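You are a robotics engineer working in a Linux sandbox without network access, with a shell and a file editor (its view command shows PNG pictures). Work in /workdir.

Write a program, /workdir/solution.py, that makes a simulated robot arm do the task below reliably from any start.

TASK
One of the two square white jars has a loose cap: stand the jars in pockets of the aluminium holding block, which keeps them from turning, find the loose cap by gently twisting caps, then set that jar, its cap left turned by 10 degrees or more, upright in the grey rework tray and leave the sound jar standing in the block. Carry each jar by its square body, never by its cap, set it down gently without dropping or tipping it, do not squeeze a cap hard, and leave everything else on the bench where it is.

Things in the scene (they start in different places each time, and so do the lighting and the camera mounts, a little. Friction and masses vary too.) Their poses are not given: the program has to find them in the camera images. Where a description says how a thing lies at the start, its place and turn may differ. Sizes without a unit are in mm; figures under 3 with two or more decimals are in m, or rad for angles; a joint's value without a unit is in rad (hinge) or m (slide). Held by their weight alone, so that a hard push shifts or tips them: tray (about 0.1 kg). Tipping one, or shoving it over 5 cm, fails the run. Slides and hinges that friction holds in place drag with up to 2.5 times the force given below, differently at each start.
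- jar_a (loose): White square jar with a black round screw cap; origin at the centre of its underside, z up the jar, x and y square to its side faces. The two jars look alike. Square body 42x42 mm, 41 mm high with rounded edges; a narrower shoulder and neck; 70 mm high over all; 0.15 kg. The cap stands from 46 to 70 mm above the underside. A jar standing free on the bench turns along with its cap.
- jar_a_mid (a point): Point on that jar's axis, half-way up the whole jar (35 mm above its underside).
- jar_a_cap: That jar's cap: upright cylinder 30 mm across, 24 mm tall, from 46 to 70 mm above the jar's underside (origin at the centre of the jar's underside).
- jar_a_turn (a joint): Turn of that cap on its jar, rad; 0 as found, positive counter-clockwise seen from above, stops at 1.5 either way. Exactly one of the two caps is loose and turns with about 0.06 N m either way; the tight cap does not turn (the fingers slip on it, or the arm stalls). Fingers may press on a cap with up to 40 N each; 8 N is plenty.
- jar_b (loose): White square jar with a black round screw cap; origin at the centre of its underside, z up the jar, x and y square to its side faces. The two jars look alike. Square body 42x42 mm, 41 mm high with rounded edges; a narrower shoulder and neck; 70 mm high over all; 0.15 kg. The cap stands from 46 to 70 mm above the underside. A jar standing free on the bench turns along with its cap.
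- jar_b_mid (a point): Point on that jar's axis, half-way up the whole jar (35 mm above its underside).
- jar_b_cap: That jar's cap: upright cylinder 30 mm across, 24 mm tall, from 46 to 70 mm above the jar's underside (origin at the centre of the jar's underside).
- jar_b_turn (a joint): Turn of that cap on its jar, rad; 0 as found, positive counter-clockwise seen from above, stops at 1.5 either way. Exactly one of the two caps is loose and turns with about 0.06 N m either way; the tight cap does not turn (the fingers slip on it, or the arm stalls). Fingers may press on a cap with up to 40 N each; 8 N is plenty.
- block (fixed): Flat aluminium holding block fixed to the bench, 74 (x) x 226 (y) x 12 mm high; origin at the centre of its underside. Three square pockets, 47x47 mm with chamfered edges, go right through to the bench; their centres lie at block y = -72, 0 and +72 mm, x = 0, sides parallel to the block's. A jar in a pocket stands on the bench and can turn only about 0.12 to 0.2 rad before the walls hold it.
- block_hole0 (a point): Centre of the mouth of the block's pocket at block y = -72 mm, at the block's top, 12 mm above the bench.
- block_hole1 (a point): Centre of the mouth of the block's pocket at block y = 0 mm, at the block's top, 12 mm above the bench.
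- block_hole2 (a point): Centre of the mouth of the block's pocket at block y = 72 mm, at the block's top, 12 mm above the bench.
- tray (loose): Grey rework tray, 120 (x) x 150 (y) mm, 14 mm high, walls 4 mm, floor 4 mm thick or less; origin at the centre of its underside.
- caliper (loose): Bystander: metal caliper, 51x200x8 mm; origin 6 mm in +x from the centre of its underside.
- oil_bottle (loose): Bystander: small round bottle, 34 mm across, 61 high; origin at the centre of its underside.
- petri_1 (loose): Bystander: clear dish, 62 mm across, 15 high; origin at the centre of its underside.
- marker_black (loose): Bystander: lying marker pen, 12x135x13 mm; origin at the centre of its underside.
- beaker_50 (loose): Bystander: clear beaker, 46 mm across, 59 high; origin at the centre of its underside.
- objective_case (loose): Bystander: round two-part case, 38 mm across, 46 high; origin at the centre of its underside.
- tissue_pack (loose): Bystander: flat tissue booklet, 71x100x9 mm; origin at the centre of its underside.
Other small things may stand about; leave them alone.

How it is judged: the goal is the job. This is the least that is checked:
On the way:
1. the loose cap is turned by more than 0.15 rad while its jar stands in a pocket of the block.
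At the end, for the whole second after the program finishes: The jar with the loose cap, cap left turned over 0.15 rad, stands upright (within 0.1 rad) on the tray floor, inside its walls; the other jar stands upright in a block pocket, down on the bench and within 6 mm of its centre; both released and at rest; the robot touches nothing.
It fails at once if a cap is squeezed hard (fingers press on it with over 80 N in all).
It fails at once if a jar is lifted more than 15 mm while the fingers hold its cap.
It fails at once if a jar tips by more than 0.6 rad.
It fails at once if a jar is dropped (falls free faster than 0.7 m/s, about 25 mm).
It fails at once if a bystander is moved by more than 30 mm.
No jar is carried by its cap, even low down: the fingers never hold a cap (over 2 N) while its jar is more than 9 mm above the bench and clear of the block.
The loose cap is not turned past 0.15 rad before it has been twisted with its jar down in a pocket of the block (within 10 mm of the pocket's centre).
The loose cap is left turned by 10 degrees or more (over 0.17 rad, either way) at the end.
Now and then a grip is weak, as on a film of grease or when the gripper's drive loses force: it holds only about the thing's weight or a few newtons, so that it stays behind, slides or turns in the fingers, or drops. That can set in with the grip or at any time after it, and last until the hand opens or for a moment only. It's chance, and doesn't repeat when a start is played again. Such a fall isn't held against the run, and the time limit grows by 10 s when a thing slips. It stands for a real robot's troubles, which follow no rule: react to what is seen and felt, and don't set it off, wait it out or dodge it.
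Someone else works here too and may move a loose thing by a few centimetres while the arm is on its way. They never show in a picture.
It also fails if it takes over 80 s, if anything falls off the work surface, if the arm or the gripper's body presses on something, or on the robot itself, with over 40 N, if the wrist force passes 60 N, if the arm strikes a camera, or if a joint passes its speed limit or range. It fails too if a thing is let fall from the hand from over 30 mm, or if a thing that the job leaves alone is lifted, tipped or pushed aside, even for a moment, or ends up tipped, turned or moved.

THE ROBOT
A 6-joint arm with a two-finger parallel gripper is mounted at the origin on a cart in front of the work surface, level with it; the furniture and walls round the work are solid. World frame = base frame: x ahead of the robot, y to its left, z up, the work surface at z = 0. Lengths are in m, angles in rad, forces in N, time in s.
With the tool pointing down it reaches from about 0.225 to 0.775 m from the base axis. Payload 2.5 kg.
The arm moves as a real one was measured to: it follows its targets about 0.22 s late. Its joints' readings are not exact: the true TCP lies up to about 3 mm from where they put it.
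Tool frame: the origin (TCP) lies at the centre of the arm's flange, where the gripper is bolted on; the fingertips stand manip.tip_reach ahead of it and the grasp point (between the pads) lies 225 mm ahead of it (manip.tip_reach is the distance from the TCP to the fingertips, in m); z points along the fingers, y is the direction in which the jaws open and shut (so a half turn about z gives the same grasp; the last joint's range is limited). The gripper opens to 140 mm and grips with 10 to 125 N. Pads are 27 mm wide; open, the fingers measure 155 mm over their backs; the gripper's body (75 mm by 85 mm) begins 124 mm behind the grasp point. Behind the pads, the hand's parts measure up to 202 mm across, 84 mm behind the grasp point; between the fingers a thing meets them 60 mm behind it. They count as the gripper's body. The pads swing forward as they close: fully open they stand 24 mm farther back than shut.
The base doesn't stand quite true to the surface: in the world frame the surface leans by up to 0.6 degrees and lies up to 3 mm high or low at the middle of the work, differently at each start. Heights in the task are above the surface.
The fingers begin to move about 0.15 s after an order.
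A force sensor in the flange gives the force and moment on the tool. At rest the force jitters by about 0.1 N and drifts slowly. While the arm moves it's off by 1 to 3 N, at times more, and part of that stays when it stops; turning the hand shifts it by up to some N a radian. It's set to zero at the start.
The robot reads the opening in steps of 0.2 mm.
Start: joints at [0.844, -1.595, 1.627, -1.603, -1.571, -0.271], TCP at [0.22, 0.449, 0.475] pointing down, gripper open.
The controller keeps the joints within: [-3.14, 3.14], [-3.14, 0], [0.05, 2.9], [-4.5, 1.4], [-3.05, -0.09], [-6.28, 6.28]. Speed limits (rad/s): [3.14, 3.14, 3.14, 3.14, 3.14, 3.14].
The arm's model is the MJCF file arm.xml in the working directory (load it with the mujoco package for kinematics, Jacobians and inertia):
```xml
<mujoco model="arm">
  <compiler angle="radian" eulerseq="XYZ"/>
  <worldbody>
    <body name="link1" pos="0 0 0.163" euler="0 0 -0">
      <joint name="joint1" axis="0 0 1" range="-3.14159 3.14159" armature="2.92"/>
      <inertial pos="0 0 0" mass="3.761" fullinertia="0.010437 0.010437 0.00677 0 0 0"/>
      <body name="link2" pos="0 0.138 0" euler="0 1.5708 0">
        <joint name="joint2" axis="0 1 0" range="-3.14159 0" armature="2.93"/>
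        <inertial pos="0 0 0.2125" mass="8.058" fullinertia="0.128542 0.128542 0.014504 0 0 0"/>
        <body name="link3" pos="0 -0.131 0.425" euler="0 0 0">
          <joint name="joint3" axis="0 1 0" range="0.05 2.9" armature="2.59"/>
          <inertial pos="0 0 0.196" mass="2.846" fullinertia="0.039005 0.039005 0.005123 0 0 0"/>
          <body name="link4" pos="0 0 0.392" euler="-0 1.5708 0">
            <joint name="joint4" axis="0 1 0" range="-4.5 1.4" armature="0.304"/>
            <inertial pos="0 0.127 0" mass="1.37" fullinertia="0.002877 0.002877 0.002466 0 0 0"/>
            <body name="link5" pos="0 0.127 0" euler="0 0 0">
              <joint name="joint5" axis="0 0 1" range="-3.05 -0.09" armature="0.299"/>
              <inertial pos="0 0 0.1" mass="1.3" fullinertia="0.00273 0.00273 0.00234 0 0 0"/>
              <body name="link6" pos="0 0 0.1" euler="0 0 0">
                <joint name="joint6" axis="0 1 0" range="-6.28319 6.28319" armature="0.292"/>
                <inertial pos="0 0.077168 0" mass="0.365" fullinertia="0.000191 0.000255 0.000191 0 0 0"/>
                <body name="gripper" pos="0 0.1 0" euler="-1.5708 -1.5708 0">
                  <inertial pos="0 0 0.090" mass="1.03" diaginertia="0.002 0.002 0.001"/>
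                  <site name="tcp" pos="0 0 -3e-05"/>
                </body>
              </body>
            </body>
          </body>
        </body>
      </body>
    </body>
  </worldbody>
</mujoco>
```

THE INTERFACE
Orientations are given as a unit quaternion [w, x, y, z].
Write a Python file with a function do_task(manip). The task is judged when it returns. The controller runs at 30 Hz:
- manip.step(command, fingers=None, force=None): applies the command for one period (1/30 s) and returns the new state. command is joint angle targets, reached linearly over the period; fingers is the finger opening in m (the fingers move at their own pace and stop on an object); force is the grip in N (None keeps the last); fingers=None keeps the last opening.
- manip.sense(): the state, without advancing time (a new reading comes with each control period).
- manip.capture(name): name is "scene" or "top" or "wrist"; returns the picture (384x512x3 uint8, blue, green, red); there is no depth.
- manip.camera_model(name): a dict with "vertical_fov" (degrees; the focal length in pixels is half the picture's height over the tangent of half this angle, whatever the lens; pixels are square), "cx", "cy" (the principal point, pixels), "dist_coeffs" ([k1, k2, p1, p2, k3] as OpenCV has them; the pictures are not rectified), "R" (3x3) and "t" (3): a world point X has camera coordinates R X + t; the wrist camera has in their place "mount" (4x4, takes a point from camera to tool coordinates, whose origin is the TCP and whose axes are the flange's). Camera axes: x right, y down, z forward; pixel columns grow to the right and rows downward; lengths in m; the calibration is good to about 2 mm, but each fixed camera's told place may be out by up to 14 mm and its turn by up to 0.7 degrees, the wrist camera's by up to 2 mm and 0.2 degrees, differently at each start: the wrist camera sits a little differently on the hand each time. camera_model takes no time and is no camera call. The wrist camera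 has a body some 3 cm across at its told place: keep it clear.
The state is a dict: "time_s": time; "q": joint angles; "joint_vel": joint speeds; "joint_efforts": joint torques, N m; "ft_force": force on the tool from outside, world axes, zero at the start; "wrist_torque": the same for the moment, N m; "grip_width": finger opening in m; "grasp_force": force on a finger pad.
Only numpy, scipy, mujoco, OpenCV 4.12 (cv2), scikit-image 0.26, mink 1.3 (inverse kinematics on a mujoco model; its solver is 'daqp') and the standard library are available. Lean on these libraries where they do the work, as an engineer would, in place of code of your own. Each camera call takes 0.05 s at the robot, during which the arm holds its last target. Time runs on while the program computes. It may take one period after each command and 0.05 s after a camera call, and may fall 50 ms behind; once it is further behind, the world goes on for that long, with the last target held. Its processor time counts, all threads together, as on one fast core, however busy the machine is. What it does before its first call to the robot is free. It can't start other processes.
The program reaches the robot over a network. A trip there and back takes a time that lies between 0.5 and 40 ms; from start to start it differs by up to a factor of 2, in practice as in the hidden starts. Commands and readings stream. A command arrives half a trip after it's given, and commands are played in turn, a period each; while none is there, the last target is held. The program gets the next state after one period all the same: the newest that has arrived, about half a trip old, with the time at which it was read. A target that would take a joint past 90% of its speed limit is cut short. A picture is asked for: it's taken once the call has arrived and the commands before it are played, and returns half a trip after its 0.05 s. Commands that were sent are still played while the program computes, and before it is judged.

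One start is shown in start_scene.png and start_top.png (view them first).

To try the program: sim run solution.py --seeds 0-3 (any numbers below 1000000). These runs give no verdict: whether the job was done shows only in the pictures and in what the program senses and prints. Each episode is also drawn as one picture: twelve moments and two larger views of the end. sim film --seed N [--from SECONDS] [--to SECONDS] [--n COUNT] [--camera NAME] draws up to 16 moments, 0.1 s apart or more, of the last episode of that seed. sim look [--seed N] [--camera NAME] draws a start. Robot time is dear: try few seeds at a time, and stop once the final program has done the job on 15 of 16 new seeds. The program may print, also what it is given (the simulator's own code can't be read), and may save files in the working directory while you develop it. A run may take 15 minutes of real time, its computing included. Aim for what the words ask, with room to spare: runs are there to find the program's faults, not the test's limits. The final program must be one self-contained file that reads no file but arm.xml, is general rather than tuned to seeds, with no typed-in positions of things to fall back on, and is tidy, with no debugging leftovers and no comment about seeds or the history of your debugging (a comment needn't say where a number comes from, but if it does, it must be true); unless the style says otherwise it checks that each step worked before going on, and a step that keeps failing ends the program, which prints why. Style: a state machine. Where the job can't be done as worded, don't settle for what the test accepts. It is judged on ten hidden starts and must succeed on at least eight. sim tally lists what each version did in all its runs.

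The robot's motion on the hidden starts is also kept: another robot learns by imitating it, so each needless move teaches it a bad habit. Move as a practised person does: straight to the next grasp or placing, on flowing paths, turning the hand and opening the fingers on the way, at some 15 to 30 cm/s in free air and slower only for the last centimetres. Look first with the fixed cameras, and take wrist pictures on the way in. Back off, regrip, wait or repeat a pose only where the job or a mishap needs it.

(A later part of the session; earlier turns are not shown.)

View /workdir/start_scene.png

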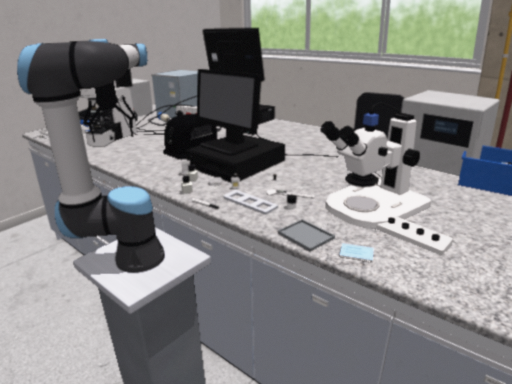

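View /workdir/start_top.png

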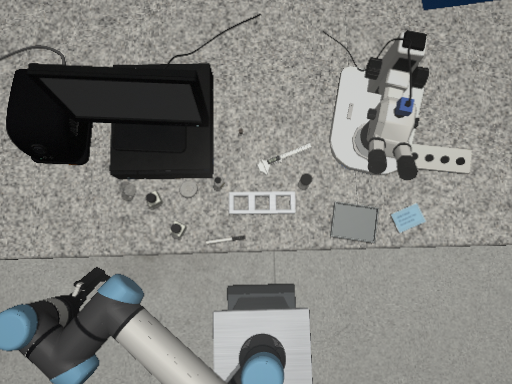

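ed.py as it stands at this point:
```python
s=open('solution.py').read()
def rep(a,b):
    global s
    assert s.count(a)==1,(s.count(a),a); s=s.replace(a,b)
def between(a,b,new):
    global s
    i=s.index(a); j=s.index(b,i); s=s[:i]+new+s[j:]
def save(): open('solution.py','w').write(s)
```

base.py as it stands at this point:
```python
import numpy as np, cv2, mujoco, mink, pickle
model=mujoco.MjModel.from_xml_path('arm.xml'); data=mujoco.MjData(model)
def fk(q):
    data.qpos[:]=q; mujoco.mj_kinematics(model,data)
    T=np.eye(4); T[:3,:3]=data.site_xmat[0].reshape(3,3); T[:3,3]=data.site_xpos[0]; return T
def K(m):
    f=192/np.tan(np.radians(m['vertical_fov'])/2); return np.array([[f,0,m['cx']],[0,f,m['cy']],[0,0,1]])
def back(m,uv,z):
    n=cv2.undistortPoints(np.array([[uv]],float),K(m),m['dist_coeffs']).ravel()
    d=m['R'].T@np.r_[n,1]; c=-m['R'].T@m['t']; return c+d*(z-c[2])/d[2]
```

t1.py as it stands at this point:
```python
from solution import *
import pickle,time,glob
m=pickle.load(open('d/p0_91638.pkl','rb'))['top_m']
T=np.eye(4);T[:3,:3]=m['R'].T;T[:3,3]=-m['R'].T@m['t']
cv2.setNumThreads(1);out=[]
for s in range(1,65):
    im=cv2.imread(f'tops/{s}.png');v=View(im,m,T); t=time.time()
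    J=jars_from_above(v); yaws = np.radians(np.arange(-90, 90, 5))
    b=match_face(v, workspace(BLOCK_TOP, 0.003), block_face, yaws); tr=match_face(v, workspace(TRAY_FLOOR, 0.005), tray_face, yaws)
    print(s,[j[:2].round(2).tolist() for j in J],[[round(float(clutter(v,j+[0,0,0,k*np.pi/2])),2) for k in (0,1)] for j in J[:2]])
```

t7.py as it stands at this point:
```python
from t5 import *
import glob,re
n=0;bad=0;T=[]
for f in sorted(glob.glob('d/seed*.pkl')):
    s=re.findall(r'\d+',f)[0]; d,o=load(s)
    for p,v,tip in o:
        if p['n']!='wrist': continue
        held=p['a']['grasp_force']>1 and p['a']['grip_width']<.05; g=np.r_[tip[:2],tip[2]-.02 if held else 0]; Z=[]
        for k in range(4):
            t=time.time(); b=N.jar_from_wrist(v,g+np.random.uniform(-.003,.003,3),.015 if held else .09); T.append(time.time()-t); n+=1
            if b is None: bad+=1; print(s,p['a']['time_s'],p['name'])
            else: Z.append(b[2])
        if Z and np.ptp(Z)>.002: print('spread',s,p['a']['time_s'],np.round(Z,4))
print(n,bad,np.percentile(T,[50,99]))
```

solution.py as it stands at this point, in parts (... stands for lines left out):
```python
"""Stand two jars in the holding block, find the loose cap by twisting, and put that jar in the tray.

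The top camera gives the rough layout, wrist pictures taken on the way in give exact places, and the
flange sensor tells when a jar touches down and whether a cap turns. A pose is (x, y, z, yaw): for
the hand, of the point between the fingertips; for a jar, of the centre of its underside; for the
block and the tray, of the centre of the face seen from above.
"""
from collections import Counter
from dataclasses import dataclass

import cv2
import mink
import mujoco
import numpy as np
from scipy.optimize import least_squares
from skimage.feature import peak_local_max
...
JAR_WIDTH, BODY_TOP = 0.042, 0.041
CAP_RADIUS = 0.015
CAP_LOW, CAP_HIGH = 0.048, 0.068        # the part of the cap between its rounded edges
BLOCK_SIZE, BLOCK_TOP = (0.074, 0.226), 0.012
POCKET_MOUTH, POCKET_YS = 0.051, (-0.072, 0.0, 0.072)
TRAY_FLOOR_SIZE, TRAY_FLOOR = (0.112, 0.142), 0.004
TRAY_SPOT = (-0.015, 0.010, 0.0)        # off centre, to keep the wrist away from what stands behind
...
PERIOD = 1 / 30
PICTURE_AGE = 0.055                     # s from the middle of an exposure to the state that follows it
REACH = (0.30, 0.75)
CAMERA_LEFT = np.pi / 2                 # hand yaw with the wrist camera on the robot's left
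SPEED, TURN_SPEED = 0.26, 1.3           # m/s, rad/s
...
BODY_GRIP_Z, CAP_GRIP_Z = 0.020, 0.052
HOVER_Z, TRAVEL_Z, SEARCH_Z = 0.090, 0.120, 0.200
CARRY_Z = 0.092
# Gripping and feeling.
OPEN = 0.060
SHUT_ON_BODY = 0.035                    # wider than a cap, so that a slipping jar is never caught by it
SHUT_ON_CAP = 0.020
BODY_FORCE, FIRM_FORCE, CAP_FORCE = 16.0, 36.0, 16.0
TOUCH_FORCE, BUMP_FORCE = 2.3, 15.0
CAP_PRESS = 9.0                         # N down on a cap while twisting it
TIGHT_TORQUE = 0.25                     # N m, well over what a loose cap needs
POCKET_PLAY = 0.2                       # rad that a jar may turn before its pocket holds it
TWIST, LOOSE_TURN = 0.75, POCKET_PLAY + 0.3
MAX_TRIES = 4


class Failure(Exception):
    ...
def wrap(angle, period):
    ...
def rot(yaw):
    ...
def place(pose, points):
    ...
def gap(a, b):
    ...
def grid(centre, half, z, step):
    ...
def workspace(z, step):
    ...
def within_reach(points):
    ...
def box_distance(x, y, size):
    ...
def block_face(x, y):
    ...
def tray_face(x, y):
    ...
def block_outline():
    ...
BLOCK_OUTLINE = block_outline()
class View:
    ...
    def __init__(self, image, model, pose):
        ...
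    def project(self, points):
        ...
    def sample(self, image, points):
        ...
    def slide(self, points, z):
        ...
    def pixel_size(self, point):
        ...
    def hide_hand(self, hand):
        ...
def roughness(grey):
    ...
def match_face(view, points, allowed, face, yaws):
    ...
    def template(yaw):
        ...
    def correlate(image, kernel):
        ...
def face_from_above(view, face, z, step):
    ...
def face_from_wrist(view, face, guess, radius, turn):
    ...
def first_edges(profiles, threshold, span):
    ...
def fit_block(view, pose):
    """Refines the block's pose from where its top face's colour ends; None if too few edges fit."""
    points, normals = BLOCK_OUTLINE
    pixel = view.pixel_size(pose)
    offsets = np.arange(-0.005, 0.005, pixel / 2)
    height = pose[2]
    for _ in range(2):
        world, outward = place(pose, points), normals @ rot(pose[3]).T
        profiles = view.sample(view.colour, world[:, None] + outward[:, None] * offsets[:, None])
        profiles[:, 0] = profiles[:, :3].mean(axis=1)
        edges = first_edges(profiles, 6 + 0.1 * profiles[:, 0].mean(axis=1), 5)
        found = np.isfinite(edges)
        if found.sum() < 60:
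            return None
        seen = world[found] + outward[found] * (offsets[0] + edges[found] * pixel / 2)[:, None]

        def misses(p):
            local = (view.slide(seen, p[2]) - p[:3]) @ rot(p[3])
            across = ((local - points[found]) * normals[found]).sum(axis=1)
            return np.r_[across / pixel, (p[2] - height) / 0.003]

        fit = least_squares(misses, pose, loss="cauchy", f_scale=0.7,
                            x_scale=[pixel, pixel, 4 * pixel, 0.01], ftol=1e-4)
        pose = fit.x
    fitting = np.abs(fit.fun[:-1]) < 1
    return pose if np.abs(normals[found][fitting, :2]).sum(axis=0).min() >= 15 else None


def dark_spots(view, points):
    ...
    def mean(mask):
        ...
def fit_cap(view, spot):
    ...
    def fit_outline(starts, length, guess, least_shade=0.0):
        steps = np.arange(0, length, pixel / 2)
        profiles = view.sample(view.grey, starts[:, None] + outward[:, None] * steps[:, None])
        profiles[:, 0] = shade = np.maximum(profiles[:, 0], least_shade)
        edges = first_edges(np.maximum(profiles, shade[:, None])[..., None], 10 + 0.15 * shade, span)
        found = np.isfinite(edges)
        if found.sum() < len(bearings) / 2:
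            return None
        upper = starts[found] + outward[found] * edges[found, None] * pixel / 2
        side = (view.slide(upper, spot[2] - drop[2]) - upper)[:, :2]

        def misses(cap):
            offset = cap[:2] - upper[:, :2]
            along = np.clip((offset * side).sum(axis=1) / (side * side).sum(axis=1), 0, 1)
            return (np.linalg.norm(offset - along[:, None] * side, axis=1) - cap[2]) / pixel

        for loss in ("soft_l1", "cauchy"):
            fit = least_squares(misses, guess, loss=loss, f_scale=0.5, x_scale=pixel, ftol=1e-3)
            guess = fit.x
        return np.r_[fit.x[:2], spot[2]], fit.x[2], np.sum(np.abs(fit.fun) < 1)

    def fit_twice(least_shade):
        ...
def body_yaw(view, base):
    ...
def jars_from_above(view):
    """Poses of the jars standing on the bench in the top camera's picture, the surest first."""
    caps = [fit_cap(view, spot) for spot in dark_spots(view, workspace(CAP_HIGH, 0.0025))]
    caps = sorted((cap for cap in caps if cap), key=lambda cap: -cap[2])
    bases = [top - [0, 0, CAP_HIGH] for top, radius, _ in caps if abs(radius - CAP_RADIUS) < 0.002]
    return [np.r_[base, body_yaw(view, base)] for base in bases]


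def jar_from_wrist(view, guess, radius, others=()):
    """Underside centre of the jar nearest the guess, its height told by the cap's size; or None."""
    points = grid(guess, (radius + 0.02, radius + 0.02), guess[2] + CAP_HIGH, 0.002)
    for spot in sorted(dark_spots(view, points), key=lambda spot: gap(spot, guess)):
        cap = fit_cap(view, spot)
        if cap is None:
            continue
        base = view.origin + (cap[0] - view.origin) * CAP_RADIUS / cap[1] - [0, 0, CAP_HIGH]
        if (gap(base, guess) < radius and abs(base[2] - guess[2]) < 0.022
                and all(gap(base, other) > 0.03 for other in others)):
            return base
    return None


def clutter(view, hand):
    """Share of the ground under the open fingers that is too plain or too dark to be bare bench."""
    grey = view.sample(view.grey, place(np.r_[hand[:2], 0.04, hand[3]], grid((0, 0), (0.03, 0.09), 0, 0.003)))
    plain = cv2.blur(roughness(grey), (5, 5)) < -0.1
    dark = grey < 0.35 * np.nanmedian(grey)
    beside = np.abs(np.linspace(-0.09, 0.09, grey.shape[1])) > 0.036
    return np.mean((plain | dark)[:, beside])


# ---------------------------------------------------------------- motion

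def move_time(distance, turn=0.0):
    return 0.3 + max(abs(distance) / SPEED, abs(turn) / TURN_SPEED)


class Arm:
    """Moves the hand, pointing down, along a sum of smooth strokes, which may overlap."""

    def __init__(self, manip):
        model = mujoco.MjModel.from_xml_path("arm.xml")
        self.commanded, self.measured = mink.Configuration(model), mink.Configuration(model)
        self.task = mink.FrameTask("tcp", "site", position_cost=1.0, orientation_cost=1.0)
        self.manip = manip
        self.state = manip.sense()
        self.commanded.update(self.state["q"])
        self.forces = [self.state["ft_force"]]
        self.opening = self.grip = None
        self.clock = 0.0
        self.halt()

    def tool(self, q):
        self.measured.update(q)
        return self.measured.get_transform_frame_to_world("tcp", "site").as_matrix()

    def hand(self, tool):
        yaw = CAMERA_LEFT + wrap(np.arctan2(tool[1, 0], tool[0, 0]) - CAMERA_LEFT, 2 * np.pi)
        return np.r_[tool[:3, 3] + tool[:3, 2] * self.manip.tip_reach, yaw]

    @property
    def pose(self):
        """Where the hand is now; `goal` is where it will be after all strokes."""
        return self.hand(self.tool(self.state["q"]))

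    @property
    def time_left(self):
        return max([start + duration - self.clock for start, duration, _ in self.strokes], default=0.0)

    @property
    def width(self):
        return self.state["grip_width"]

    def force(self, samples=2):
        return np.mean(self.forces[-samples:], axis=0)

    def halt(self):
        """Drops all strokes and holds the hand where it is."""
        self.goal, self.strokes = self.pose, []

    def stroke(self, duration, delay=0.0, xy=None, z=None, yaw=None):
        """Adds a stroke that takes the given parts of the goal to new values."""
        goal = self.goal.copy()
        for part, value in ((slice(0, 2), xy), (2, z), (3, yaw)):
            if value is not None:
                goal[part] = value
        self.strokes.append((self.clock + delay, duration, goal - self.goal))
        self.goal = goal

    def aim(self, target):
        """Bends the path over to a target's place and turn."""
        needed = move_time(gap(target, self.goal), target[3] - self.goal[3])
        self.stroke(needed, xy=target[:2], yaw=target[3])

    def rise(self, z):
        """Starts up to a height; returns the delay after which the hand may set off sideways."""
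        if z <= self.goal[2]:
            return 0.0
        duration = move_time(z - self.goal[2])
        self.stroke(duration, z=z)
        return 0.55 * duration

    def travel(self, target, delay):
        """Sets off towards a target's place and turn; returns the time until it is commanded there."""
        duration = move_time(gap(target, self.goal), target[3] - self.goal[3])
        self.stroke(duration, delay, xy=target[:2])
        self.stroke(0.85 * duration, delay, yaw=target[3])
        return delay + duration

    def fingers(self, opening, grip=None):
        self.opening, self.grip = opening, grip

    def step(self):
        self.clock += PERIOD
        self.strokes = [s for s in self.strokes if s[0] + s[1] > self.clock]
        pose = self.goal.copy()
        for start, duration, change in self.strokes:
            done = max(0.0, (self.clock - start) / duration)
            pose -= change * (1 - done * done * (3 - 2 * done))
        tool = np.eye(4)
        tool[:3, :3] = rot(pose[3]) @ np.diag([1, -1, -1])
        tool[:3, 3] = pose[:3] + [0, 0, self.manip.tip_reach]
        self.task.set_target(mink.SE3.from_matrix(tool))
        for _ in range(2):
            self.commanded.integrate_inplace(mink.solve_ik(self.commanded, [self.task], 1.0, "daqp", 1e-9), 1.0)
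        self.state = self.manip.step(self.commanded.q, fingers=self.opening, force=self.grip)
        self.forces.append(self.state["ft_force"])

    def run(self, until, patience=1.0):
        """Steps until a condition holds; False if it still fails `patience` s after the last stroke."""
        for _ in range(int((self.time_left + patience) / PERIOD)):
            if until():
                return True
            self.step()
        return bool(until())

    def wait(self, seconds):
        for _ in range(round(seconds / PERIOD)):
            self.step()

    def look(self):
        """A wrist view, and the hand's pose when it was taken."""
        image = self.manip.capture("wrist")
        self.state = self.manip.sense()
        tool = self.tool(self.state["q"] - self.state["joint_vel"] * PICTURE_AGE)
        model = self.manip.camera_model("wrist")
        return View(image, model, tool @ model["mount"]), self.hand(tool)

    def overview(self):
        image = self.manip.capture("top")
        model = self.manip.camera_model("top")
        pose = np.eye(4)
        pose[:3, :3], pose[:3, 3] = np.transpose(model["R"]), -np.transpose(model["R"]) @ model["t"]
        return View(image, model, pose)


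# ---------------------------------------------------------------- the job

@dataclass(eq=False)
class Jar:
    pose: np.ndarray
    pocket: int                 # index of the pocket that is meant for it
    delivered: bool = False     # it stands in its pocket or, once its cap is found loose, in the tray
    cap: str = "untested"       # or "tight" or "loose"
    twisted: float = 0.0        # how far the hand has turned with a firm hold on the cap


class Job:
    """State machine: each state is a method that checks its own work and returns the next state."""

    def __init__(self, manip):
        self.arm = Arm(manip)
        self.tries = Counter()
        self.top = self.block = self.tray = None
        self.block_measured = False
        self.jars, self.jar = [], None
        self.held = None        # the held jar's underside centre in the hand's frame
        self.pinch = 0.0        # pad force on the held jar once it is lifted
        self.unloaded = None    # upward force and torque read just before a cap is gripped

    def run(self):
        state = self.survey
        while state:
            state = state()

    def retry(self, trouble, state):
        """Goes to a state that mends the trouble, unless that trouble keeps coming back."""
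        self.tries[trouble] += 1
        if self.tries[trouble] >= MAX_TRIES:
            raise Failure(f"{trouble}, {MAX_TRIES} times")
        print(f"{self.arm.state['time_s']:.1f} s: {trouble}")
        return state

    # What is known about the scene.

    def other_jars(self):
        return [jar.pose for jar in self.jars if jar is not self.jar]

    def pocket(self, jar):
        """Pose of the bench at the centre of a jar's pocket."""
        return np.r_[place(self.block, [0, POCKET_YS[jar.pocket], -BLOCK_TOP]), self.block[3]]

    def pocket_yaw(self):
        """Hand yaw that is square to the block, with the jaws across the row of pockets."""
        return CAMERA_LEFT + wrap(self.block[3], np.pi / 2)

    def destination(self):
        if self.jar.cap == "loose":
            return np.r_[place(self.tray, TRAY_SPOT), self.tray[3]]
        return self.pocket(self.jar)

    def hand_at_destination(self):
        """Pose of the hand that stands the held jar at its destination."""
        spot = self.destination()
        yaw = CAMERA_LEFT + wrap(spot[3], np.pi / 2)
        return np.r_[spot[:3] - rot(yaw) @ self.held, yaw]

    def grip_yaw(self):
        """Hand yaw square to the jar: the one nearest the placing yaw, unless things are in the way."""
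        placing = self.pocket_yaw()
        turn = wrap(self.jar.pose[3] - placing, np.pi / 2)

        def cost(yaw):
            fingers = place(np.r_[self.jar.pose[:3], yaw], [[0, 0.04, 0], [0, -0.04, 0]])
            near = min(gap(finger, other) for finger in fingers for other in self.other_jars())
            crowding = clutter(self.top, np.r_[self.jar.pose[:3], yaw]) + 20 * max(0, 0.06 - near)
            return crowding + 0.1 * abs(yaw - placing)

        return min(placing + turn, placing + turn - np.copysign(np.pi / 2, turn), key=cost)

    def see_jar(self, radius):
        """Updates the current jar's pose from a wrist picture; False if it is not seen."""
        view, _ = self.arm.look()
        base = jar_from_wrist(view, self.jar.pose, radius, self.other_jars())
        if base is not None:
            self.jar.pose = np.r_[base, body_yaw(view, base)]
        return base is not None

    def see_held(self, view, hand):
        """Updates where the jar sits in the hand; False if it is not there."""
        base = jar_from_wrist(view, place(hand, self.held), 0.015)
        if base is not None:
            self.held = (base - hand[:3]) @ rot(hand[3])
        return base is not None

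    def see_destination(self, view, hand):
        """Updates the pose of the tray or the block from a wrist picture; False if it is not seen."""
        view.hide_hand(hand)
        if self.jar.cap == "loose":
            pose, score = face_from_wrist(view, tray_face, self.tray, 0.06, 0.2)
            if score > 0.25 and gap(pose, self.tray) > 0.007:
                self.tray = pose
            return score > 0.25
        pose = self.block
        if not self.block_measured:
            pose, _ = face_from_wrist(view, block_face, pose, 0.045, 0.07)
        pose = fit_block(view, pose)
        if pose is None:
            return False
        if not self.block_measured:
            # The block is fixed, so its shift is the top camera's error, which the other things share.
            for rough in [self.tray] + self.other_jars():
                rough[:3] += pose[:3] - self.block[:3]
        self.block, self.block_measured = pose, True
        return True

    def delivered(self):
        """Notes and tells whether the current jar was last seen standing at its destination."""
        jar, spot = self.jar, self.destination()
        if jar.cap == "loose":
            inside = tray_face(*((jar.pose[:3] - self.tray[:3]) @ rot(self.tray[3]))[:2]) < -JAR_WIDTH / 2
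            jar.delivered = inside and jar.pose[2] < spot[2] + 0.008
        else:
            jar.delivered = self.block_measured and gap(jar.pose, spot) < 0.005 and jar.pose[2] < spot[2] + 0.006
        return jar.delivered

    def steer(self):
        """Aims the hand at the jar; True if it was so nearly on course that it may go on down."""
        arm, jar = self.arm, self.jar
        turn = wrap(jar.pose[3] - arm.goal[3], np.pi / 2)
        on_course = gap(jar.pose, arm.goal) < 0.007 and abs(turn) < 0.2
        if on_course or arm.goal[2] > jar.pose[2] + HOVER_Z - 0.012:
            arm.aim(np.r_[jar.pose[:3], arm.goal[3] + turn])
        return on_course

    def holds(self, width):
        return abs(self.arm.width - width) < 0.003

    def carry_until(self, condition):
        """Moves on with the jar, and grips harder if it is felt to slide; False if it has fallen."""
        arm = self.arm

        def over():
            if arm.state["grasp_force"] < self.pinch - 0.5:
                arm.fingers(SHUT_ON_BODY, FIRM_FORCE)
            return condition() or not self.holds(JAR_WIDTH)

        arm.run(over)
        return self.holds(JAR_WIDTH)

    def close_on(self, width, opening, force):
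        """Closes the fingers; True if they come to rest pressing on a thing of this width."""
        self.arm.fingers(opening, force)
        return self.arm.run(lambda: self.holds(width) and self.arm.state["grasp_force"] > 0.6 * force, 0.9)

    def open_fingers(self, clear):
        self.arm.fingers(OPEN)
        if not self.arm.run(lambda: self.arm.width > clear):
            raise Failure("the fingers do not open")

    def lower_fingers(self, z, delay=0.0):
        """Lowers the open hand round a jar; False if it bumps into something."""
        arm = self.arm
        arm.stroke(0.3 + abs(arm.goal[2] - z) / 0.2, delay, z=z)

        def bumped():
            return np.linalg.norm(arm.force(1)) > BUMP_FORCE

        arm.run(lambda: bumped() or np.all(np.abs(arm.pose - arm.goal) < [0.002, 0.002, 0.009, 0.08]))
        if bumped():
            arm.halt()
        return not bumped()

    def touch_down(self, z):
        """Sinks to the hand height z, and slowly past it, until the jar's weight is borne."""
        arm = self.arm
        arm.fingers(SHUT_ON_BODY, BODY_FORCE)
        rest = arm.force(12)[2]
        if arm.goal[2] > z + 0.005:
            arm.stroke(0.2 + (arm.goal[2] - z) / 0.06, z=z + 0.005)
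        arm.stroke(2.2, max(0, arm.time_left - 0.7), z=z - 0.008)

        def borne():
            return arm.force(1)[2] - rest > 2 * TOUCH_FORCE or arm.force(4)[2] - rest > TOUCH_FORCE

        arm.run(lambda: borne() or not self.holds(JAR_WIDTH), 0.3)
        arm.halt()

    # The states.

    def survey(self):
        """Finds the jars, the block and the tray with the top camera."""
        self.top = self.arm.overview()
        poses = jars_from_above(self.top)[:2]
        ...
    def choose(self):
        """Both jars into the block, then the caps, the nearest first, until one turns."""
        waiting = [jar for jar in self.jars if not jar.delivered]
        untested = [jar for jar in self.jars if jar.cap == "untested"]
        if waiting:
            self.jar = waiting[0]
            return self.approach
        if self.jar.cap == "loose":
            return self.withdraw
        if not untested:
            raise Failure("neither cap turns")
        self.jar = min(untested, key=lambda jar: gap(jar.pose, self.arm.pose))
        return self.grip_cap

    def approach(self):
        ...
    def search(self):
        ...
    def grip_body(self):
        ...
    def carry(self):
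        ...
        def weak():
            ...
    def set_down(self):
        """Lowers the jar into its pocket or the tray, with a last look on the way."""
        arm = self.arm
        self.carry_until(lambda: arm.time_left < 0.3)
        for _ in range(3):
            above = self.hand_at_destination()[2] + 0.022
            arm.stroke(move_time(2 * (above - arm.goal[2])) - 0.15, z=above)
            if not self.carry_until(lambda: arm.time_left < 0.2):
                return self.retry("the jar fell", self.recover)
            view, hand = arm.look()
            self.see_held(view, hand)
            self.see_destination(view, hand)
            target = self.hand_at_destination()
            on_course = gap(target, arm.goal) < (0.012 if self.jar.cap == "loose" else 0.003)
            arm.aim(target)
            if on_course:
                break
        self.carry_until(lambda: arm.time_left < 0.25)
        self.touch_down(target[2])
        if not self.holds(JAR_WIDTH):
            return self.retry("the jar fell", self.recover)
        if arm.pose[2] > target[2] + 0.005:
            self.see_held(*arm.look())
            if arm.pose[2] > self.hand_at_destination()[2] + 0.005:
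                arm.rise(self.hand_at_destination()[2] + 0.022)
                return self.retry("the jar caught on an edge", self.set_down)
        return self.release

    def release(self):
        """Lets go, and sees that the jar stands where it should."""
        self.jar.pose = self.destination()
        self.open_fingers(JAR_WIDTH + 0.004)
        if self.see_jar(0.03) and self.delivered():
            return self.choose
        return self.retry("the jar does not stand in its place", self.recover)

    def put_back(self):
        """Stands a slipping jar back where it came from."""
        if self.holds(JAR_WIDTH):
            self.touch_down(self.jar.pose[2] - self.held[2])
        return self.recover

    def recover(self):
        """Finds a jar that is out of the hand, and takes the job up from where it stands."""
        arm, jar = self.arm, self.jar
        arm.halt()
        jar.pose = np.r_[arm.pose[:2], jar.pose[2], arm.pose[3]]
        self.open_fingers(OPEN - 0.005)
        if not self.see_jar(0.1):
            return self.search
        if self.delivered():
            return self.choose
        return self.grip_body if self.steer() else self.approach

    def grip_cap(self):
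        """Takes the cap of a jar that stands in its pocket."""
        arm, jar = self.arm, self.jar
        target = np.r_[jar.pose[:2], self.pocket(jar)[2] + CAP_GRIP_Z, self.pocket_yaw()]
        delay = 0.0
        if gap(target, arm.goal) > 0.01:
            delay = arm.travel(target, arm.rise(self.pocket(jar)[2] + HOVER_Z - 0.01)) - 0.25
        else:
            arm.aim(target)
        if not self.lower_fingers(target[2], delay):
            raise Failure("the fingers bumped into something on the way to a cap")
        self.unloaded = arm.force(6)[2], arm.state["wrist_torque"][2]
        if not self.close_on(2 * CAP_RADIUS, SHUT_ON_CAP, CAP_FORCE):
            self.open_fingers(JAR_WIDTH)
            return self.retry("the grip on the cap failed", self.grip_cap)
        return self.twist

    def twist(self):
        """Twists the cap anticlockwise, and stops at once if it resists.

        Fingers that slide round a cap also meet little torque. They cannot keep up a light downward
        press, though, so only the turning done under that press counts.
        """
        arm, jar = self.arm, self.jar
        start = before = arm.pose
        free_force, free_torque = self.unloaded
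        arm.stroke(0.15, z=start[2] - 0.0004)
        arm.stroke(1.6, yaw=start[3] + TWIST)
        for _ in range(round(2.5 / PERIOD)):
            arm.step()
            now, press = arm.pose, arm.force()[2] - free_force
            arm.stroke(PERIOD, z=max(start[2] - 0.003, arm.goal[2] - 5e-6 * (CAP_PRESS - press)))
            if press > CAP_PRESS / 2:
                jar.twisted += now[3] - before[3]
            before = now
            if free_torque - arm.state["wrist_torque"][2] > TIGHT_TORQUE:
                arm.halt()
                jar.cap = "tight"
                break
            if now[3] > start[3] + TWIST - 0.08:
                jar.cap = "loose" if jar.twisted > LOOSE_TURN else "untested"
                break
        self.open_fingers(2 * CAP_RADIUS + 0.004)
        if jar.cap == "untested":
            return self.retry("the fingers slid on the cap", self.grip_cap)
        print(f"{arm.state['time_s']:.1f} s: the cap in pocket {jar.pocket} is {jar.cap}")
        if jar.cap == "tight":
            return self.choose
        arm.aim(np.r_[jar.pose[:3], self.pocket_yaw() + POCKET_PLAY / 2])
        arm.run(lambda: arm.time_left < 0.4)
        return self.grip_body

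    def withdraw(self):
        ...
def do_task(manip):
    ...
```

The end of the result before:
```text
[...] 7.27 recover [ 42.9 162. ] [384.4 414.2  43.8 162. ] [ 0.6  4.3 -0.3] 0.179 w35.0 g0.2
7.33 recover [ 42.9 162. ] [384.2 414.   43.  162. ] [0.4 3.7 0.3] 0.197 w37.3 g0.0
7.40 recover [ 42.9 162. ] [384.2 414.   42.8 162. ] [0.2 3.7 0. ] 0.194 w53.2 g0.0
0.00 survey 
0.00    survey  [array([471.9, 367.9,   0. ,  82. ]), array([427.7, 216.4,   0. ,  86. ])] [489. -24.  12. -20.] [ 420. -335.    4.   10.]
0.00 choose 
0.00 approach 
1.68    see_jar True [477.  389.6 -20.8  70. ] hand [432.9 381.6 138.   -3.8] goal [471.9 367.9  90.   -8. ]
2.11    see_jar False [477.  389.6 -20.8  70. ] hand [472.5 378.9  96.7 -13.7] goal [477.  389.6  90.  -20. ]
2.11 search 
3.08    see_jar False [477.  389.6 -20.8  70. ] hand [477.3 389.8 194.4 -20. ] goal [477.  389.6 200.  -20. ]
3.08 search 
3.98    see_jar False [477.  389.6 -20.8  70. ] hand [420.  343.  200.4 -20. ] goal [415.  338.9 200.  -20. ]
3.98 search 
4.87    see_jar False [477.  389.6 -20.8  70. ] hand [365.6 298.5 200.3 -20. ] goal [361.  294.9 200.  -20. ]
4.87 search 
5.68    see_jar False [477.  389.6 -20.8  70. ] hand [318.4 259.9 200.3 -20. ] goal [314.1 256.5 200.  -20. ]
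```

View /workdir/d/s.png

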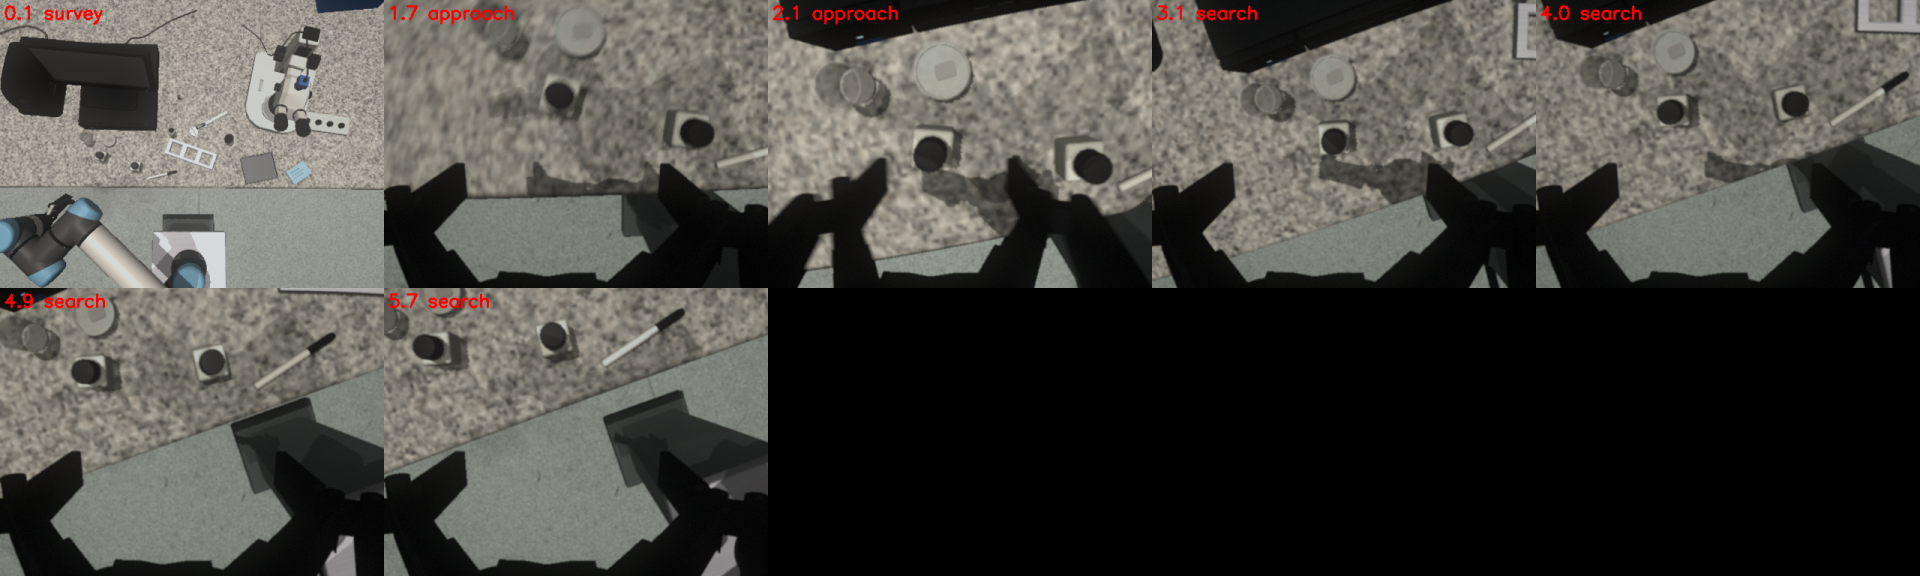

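```bash
cd /workdir; python - <<'E'
from ed import *
rep('''def jar_from_wrist(view, guess, radius, others=()):
    """Underside centre of the jar nearest the guess, its height told by the cap's size; or None."""''','''def jar_from_wrist(view, guess, radius, others=(), lowest=-np.inf):
    """Underside centre of the jar nearest the guess, or None.

    The cap's apparent size tells the height. Blur shrinks the cap, so the height is kept above `lowest`.
    """''')
between("        base = view.origin + (cap[0]","    return None\n\n\ndef clutter",'''        z = view.origin[2] + (cap[0][2] - view.origin[2]) * CAP_RADIUS / cap[1] - CAP_HIGH
        base = view.slide(cap[0], max(z, lowest) + CAP_HIGH) - [0, 0, CAP_HIGH]
        if (gap(base, guess) < radius and -0.03 < z - guess[2] < 0.02
                and all(gap(base, other) > 0.03 for other in others)):
            return base
''')
rep('''        base = jar_from_wrist(view, self.jar.pose, radius, self.other_jars())
''','''        bench = self.block[2] - BLOCK_TOP
        base = jar_from_wrist(view, np.r_[self.jar.pose[:2], bench], radius, self.other_jars(), bench - 0.005)
''')
rep("grid((0, 0), (0.03, 0.09), 0, 0.003)","grid((0, 0), (0.024, 0.069), 0, 0.003)")
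rep("np.linspace(-0.09, 0.09, grey.shape[1])) > 0.036","np.linspace(-0.069, 0.069, grey.shape[1])) > 0.034")
rep("return crowding + 0.1 * abs(yaw - placing)","return crowding + 0.15 * abs(yaw - placing)")
rep("TIGHT_TORQUE = 0.25                     # N m, well over what a loose cap needs","TIGHT_TORQUE = 0.22                     # N m, well over what a loose cap needs\nTORQUE_DRIFT = 0.15                     # N m by which the reading may shift per radian that the hand turns")
rep('''        self.forces = [self.state["ft_force"]]
''','''        self.history = deque([self.state], maxlen=30)
''')
rep('''    def force(self, samples=2):
        return np.mean(self.forces[-samples:], axis=0)
''','''    def felt(self, key, samples):
        """Mean of the latest readings of one entry of the state."""
        return np.mean([state[key] for state in list(self.history)[-samples:]], axis=0)

    def force(self, samples):
        return self.felt("ft_force", samples)
''')
rep('''        self.forces.append(self.state["ft_force"])''','''        self.history.append(self.state)''')
rep("from collections import Counter","from collections import Counter, deque")
rep('arm.force(6)[2], arm.state["wrist_torque"][2]','arm.force(6)[2], arm.felt("wrist_torque", 4)[2]')
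rep("arm.force()[2] - free_force","arm.force(2)[2] - free_force")
between('''            if free_torque - arm.state''','''        self.open_fingers(2 * CAP_RADIUS + 0.004)''','''            turn = now[3] - start[3]
            if free_torque - arm.state["wrist_torque"][2] > TIGHT_TORQUE + TORQUE_DRIFT * turn:
                arm.halt()
                jar.cap = "tight"
                break
            if turn > TWIST - 0.08:
                break
        if jar.twisted > LOOSE_TURN:
            jar.cap = "loose"
''')
rep('''            raise Failure("neither cap turns")
''','''            for jar in self.jars:
                jar.cap = "untested"
            return self.retry("neither cap turns", self.choose)
''')
between("    def touch_down(self","    # The states.",'''    def until_borne(self):
        """Follows the strokes down until the jar's weight is borne, and stops there."""
        arm = self.arm
        rest = arm.force(12)[2]

        def borne():
            return arm.force(1)[2] - rest > 2 * TOUCH_FORCE or arm.force(4)[2] - rest > TOUCH_FORCE

        arm.run(lambda: borne() or not self.holds(JAR_WIDTH), 0.3)
        arm.halt()

''')
rep('''        self.touch_down(target[2])
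''','''        arm.fingers(SHUT_ON_BODY, BODY_FORCE)
        arm.stroke(0.55, z=target[2] + 0.005)
        arm.stroke(2.2, z=target[2] - 0.008)
        self.until_borne()
''')
between("    def put_back(self","    def recover",'''    def put_back(self):
        """Stands a slipping jar back where it came from."""
        arm, jar = self.arm, self.jar
        arm.stroke(0.4, z=jar.pose[2] - self.held[2])
        arm.wait(0.3)
        self.until_borne()
        return self.recover

''')
save()
w=open('wrap.txt').read()
w=w.replace("'touch_down'","'until_borne'").replace("'touch' in e[1]","'borne' in e[1]")
open('wrap.txt','w').write(w)
E
python - <<'E'
from solution import *
import pickle,glob
m=pickle.load(open('d/p0_91638.pkl','rb'))['top_m']
T=np.eye(4);T[:3,:3]=m['R'].T;T[:3,3]=-m['R'].T@m['t']
ims=[];n=0
for s in range(1,65):
    j=Job.__new__(Job); j.top=v=View(cv2.imread(f'tops/{s}.png'),m,T); j.block=face_from_above(v,block_face,.012,.003)[0]
    j.jars=[Jar(p,0) for p in jars_from_above(v)[:2]]
    for j.jar in j.jars:
        y=j.grip_yaw(); sw=abs(y-j.pocket_yaw())>np.pi/4; n+=sw
        c=clutter(v,np.r_[j.jar.pose[:3],y])
        if sw or c>.15:
            im=np.nan_to_num(v.sample(v.colour,place(np.r_[j.jar.pose[:2],.04,y],grid((0,0),(.1,.1),0,.001)))).astype(np.uint8)
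            for sg in(-1,1): cv2.rectangle(im,(100+sg*30,87),(100+sg*38,113),(0,0,255))
            cv2.putText(im,f'{s} {np.degrees(y-j.pocket_yaw()):.0f} {c:.2f}',(2,14),0,.5,(255,0,0),1); ims.append(im)
print(n); ims+=[ims[0]*0]*(-len(ims)%8)
cv2.imwrite('d/s.png',np.vstack([np.hstack(ims[i:i+8]) for i in range(0,len(ims),8)]))
for f in sorted(glob.glob('d/seed*.pkl')):
    L=pickle.load(open(f,'rb'))['log']; seg=[];out=[]
    for a,b in zip(L,L[1:]):
        if b['name']=='twist':
            if a['name']!='twist': base=a['wrist_torque'][2]; out.append(0)
            out[-1]=max(out[-1],round(base-b['wrist_torque'][2],2))
    print(f,[float(x) for x in out])
E
```

View /workdir/d/s.png

```text
18
d/seed1.pkl [0.67, 0.18]
d/seed10.pkl [0.54, 0.14]
d/seed100.pkl []
d/seed101.pkl [0.13]
d/seed102.pkl [0.1]
d/seed103.pkl [0.45, 0.13]
d/seed104.pkl [0.4, 0.08]
d/seed105.pkl [0.44, 0.24]
d/seed106.pkl [0.43, 0.21]
d/seed107.pkl [0.16]
d/seed11.pkl [0.15]
d/seed12.pkl [0.4, 0.09]
d/seed2.pkl [0.65, 0.15]
d/seed3.pkl [0.42, 0.13]
d/seed4.pkl [0.44, 0.11]
d/seed5.pkl []
d/seed6.pkl [0.14]
d/seed7.pkl [0.45, 0.16]
d/seed8.pkl [0.16]
d/seed9.pkl [0.15]
```

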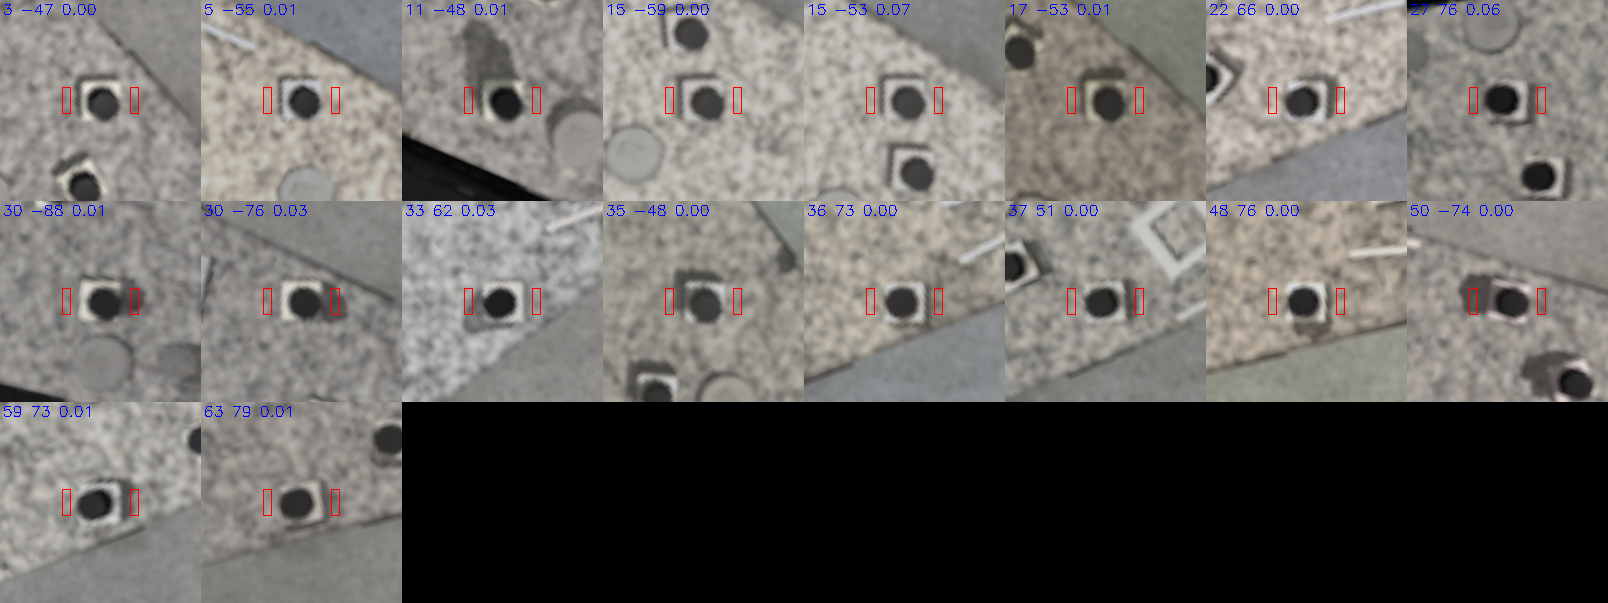

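```bash
cd /workdir; python - <<'E'
from ed import *
between("def clutter","# ---------------------------------------------------------------- motion",'''def clutter(view, hand):
    """How much stands where the open fingers would go.

    Glassware shows as a plain patch and is low enough to meet only the pads; dark equipment may also
    meet the wider links above them.
    """
    local = grid((0, 0), (0.024, 0.069), 0, 0.003)
    grey = view.sample(view.grey, place(np.r_[hand[:2], 0.04, hand[3]], local))
    aside = np.abs(local[..., 1])
    plain = (cv2.blur(roughness(grey), (5, 5)) < -0.1) & (aside < 0.05)
    dark = grey < 0.35 * np.nanmedian(grey)
    return np.mean((plain | dark)[aside > 0.034])


''')
save()
E
python - <<'E'
from solution import *
import pickle,glob
from base import fk
m=pickle.load(open('d/p0_91638.pkl','rb'))['top_m']
T=np.eye(4);T[:3,:3]=m['R'].T;T[:3,3]=-m['R'].T@m['t']
o=[]
for s in range(1,65):
    j=Job.__new__(Job); j.top=v=View(cv2.imread(f'tops/{s}.png'),m,T); j.block=face_from_above(v,block_face,.012,.003)[0]
    j.jars=[Jar(p,0) for p in jars_from_above(v)[:2]]
    for j.jar in j.jars:
        y=j.grip_yaw()-j.pocket_yaw()
        if abs(y)>np.pi/4: o.append((s,int(np.degrees(y))))
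print(o)
for f in sorted(glob.glob('d/seed*.pkl')):
    L=pickle.load(open(f,'rb'))['log']; out=[]
    for i,(a,b) in enumerate(zip(L,L[1:])):
        if b['name']=='twist':
            if a['name']!='twist': base=np.mean([l['wrist_torque'][2] for l in L[i-10:i-6]]); q0=a['q'][5]; out.append(0)
            out[-1]=max(out[-1],round(base-b['wrist_torque'][2]-.15*abs(b['q'][5]-q0),2))
    print(f[6:-4],[float(x) for x in out],end='; ')
E
```

```text
[(3, -46), (15, -58), (15, -53), (27, 76)]
1 [0.64, 0.1]; 10 [0.53, 0.11]; 100 []; 101 [0.12]; 102 [0.09]; 103 [0.45, 0.11]; 104 [0.38, 0.09]; 105 [0.45, 0.14]; 106 [0.41, 0.15]; 107 [0.15]; 11 [0.13]; 12 [0.39, 0.07]; 2 [0.61, 0.13]; 3 [0.41, 0.1]; 4 [0.43, 0.07]; 5 []; 6 [0.13]; 7 [0.43, 0.14]; 8 [0.13]; 9 [0.14];
```

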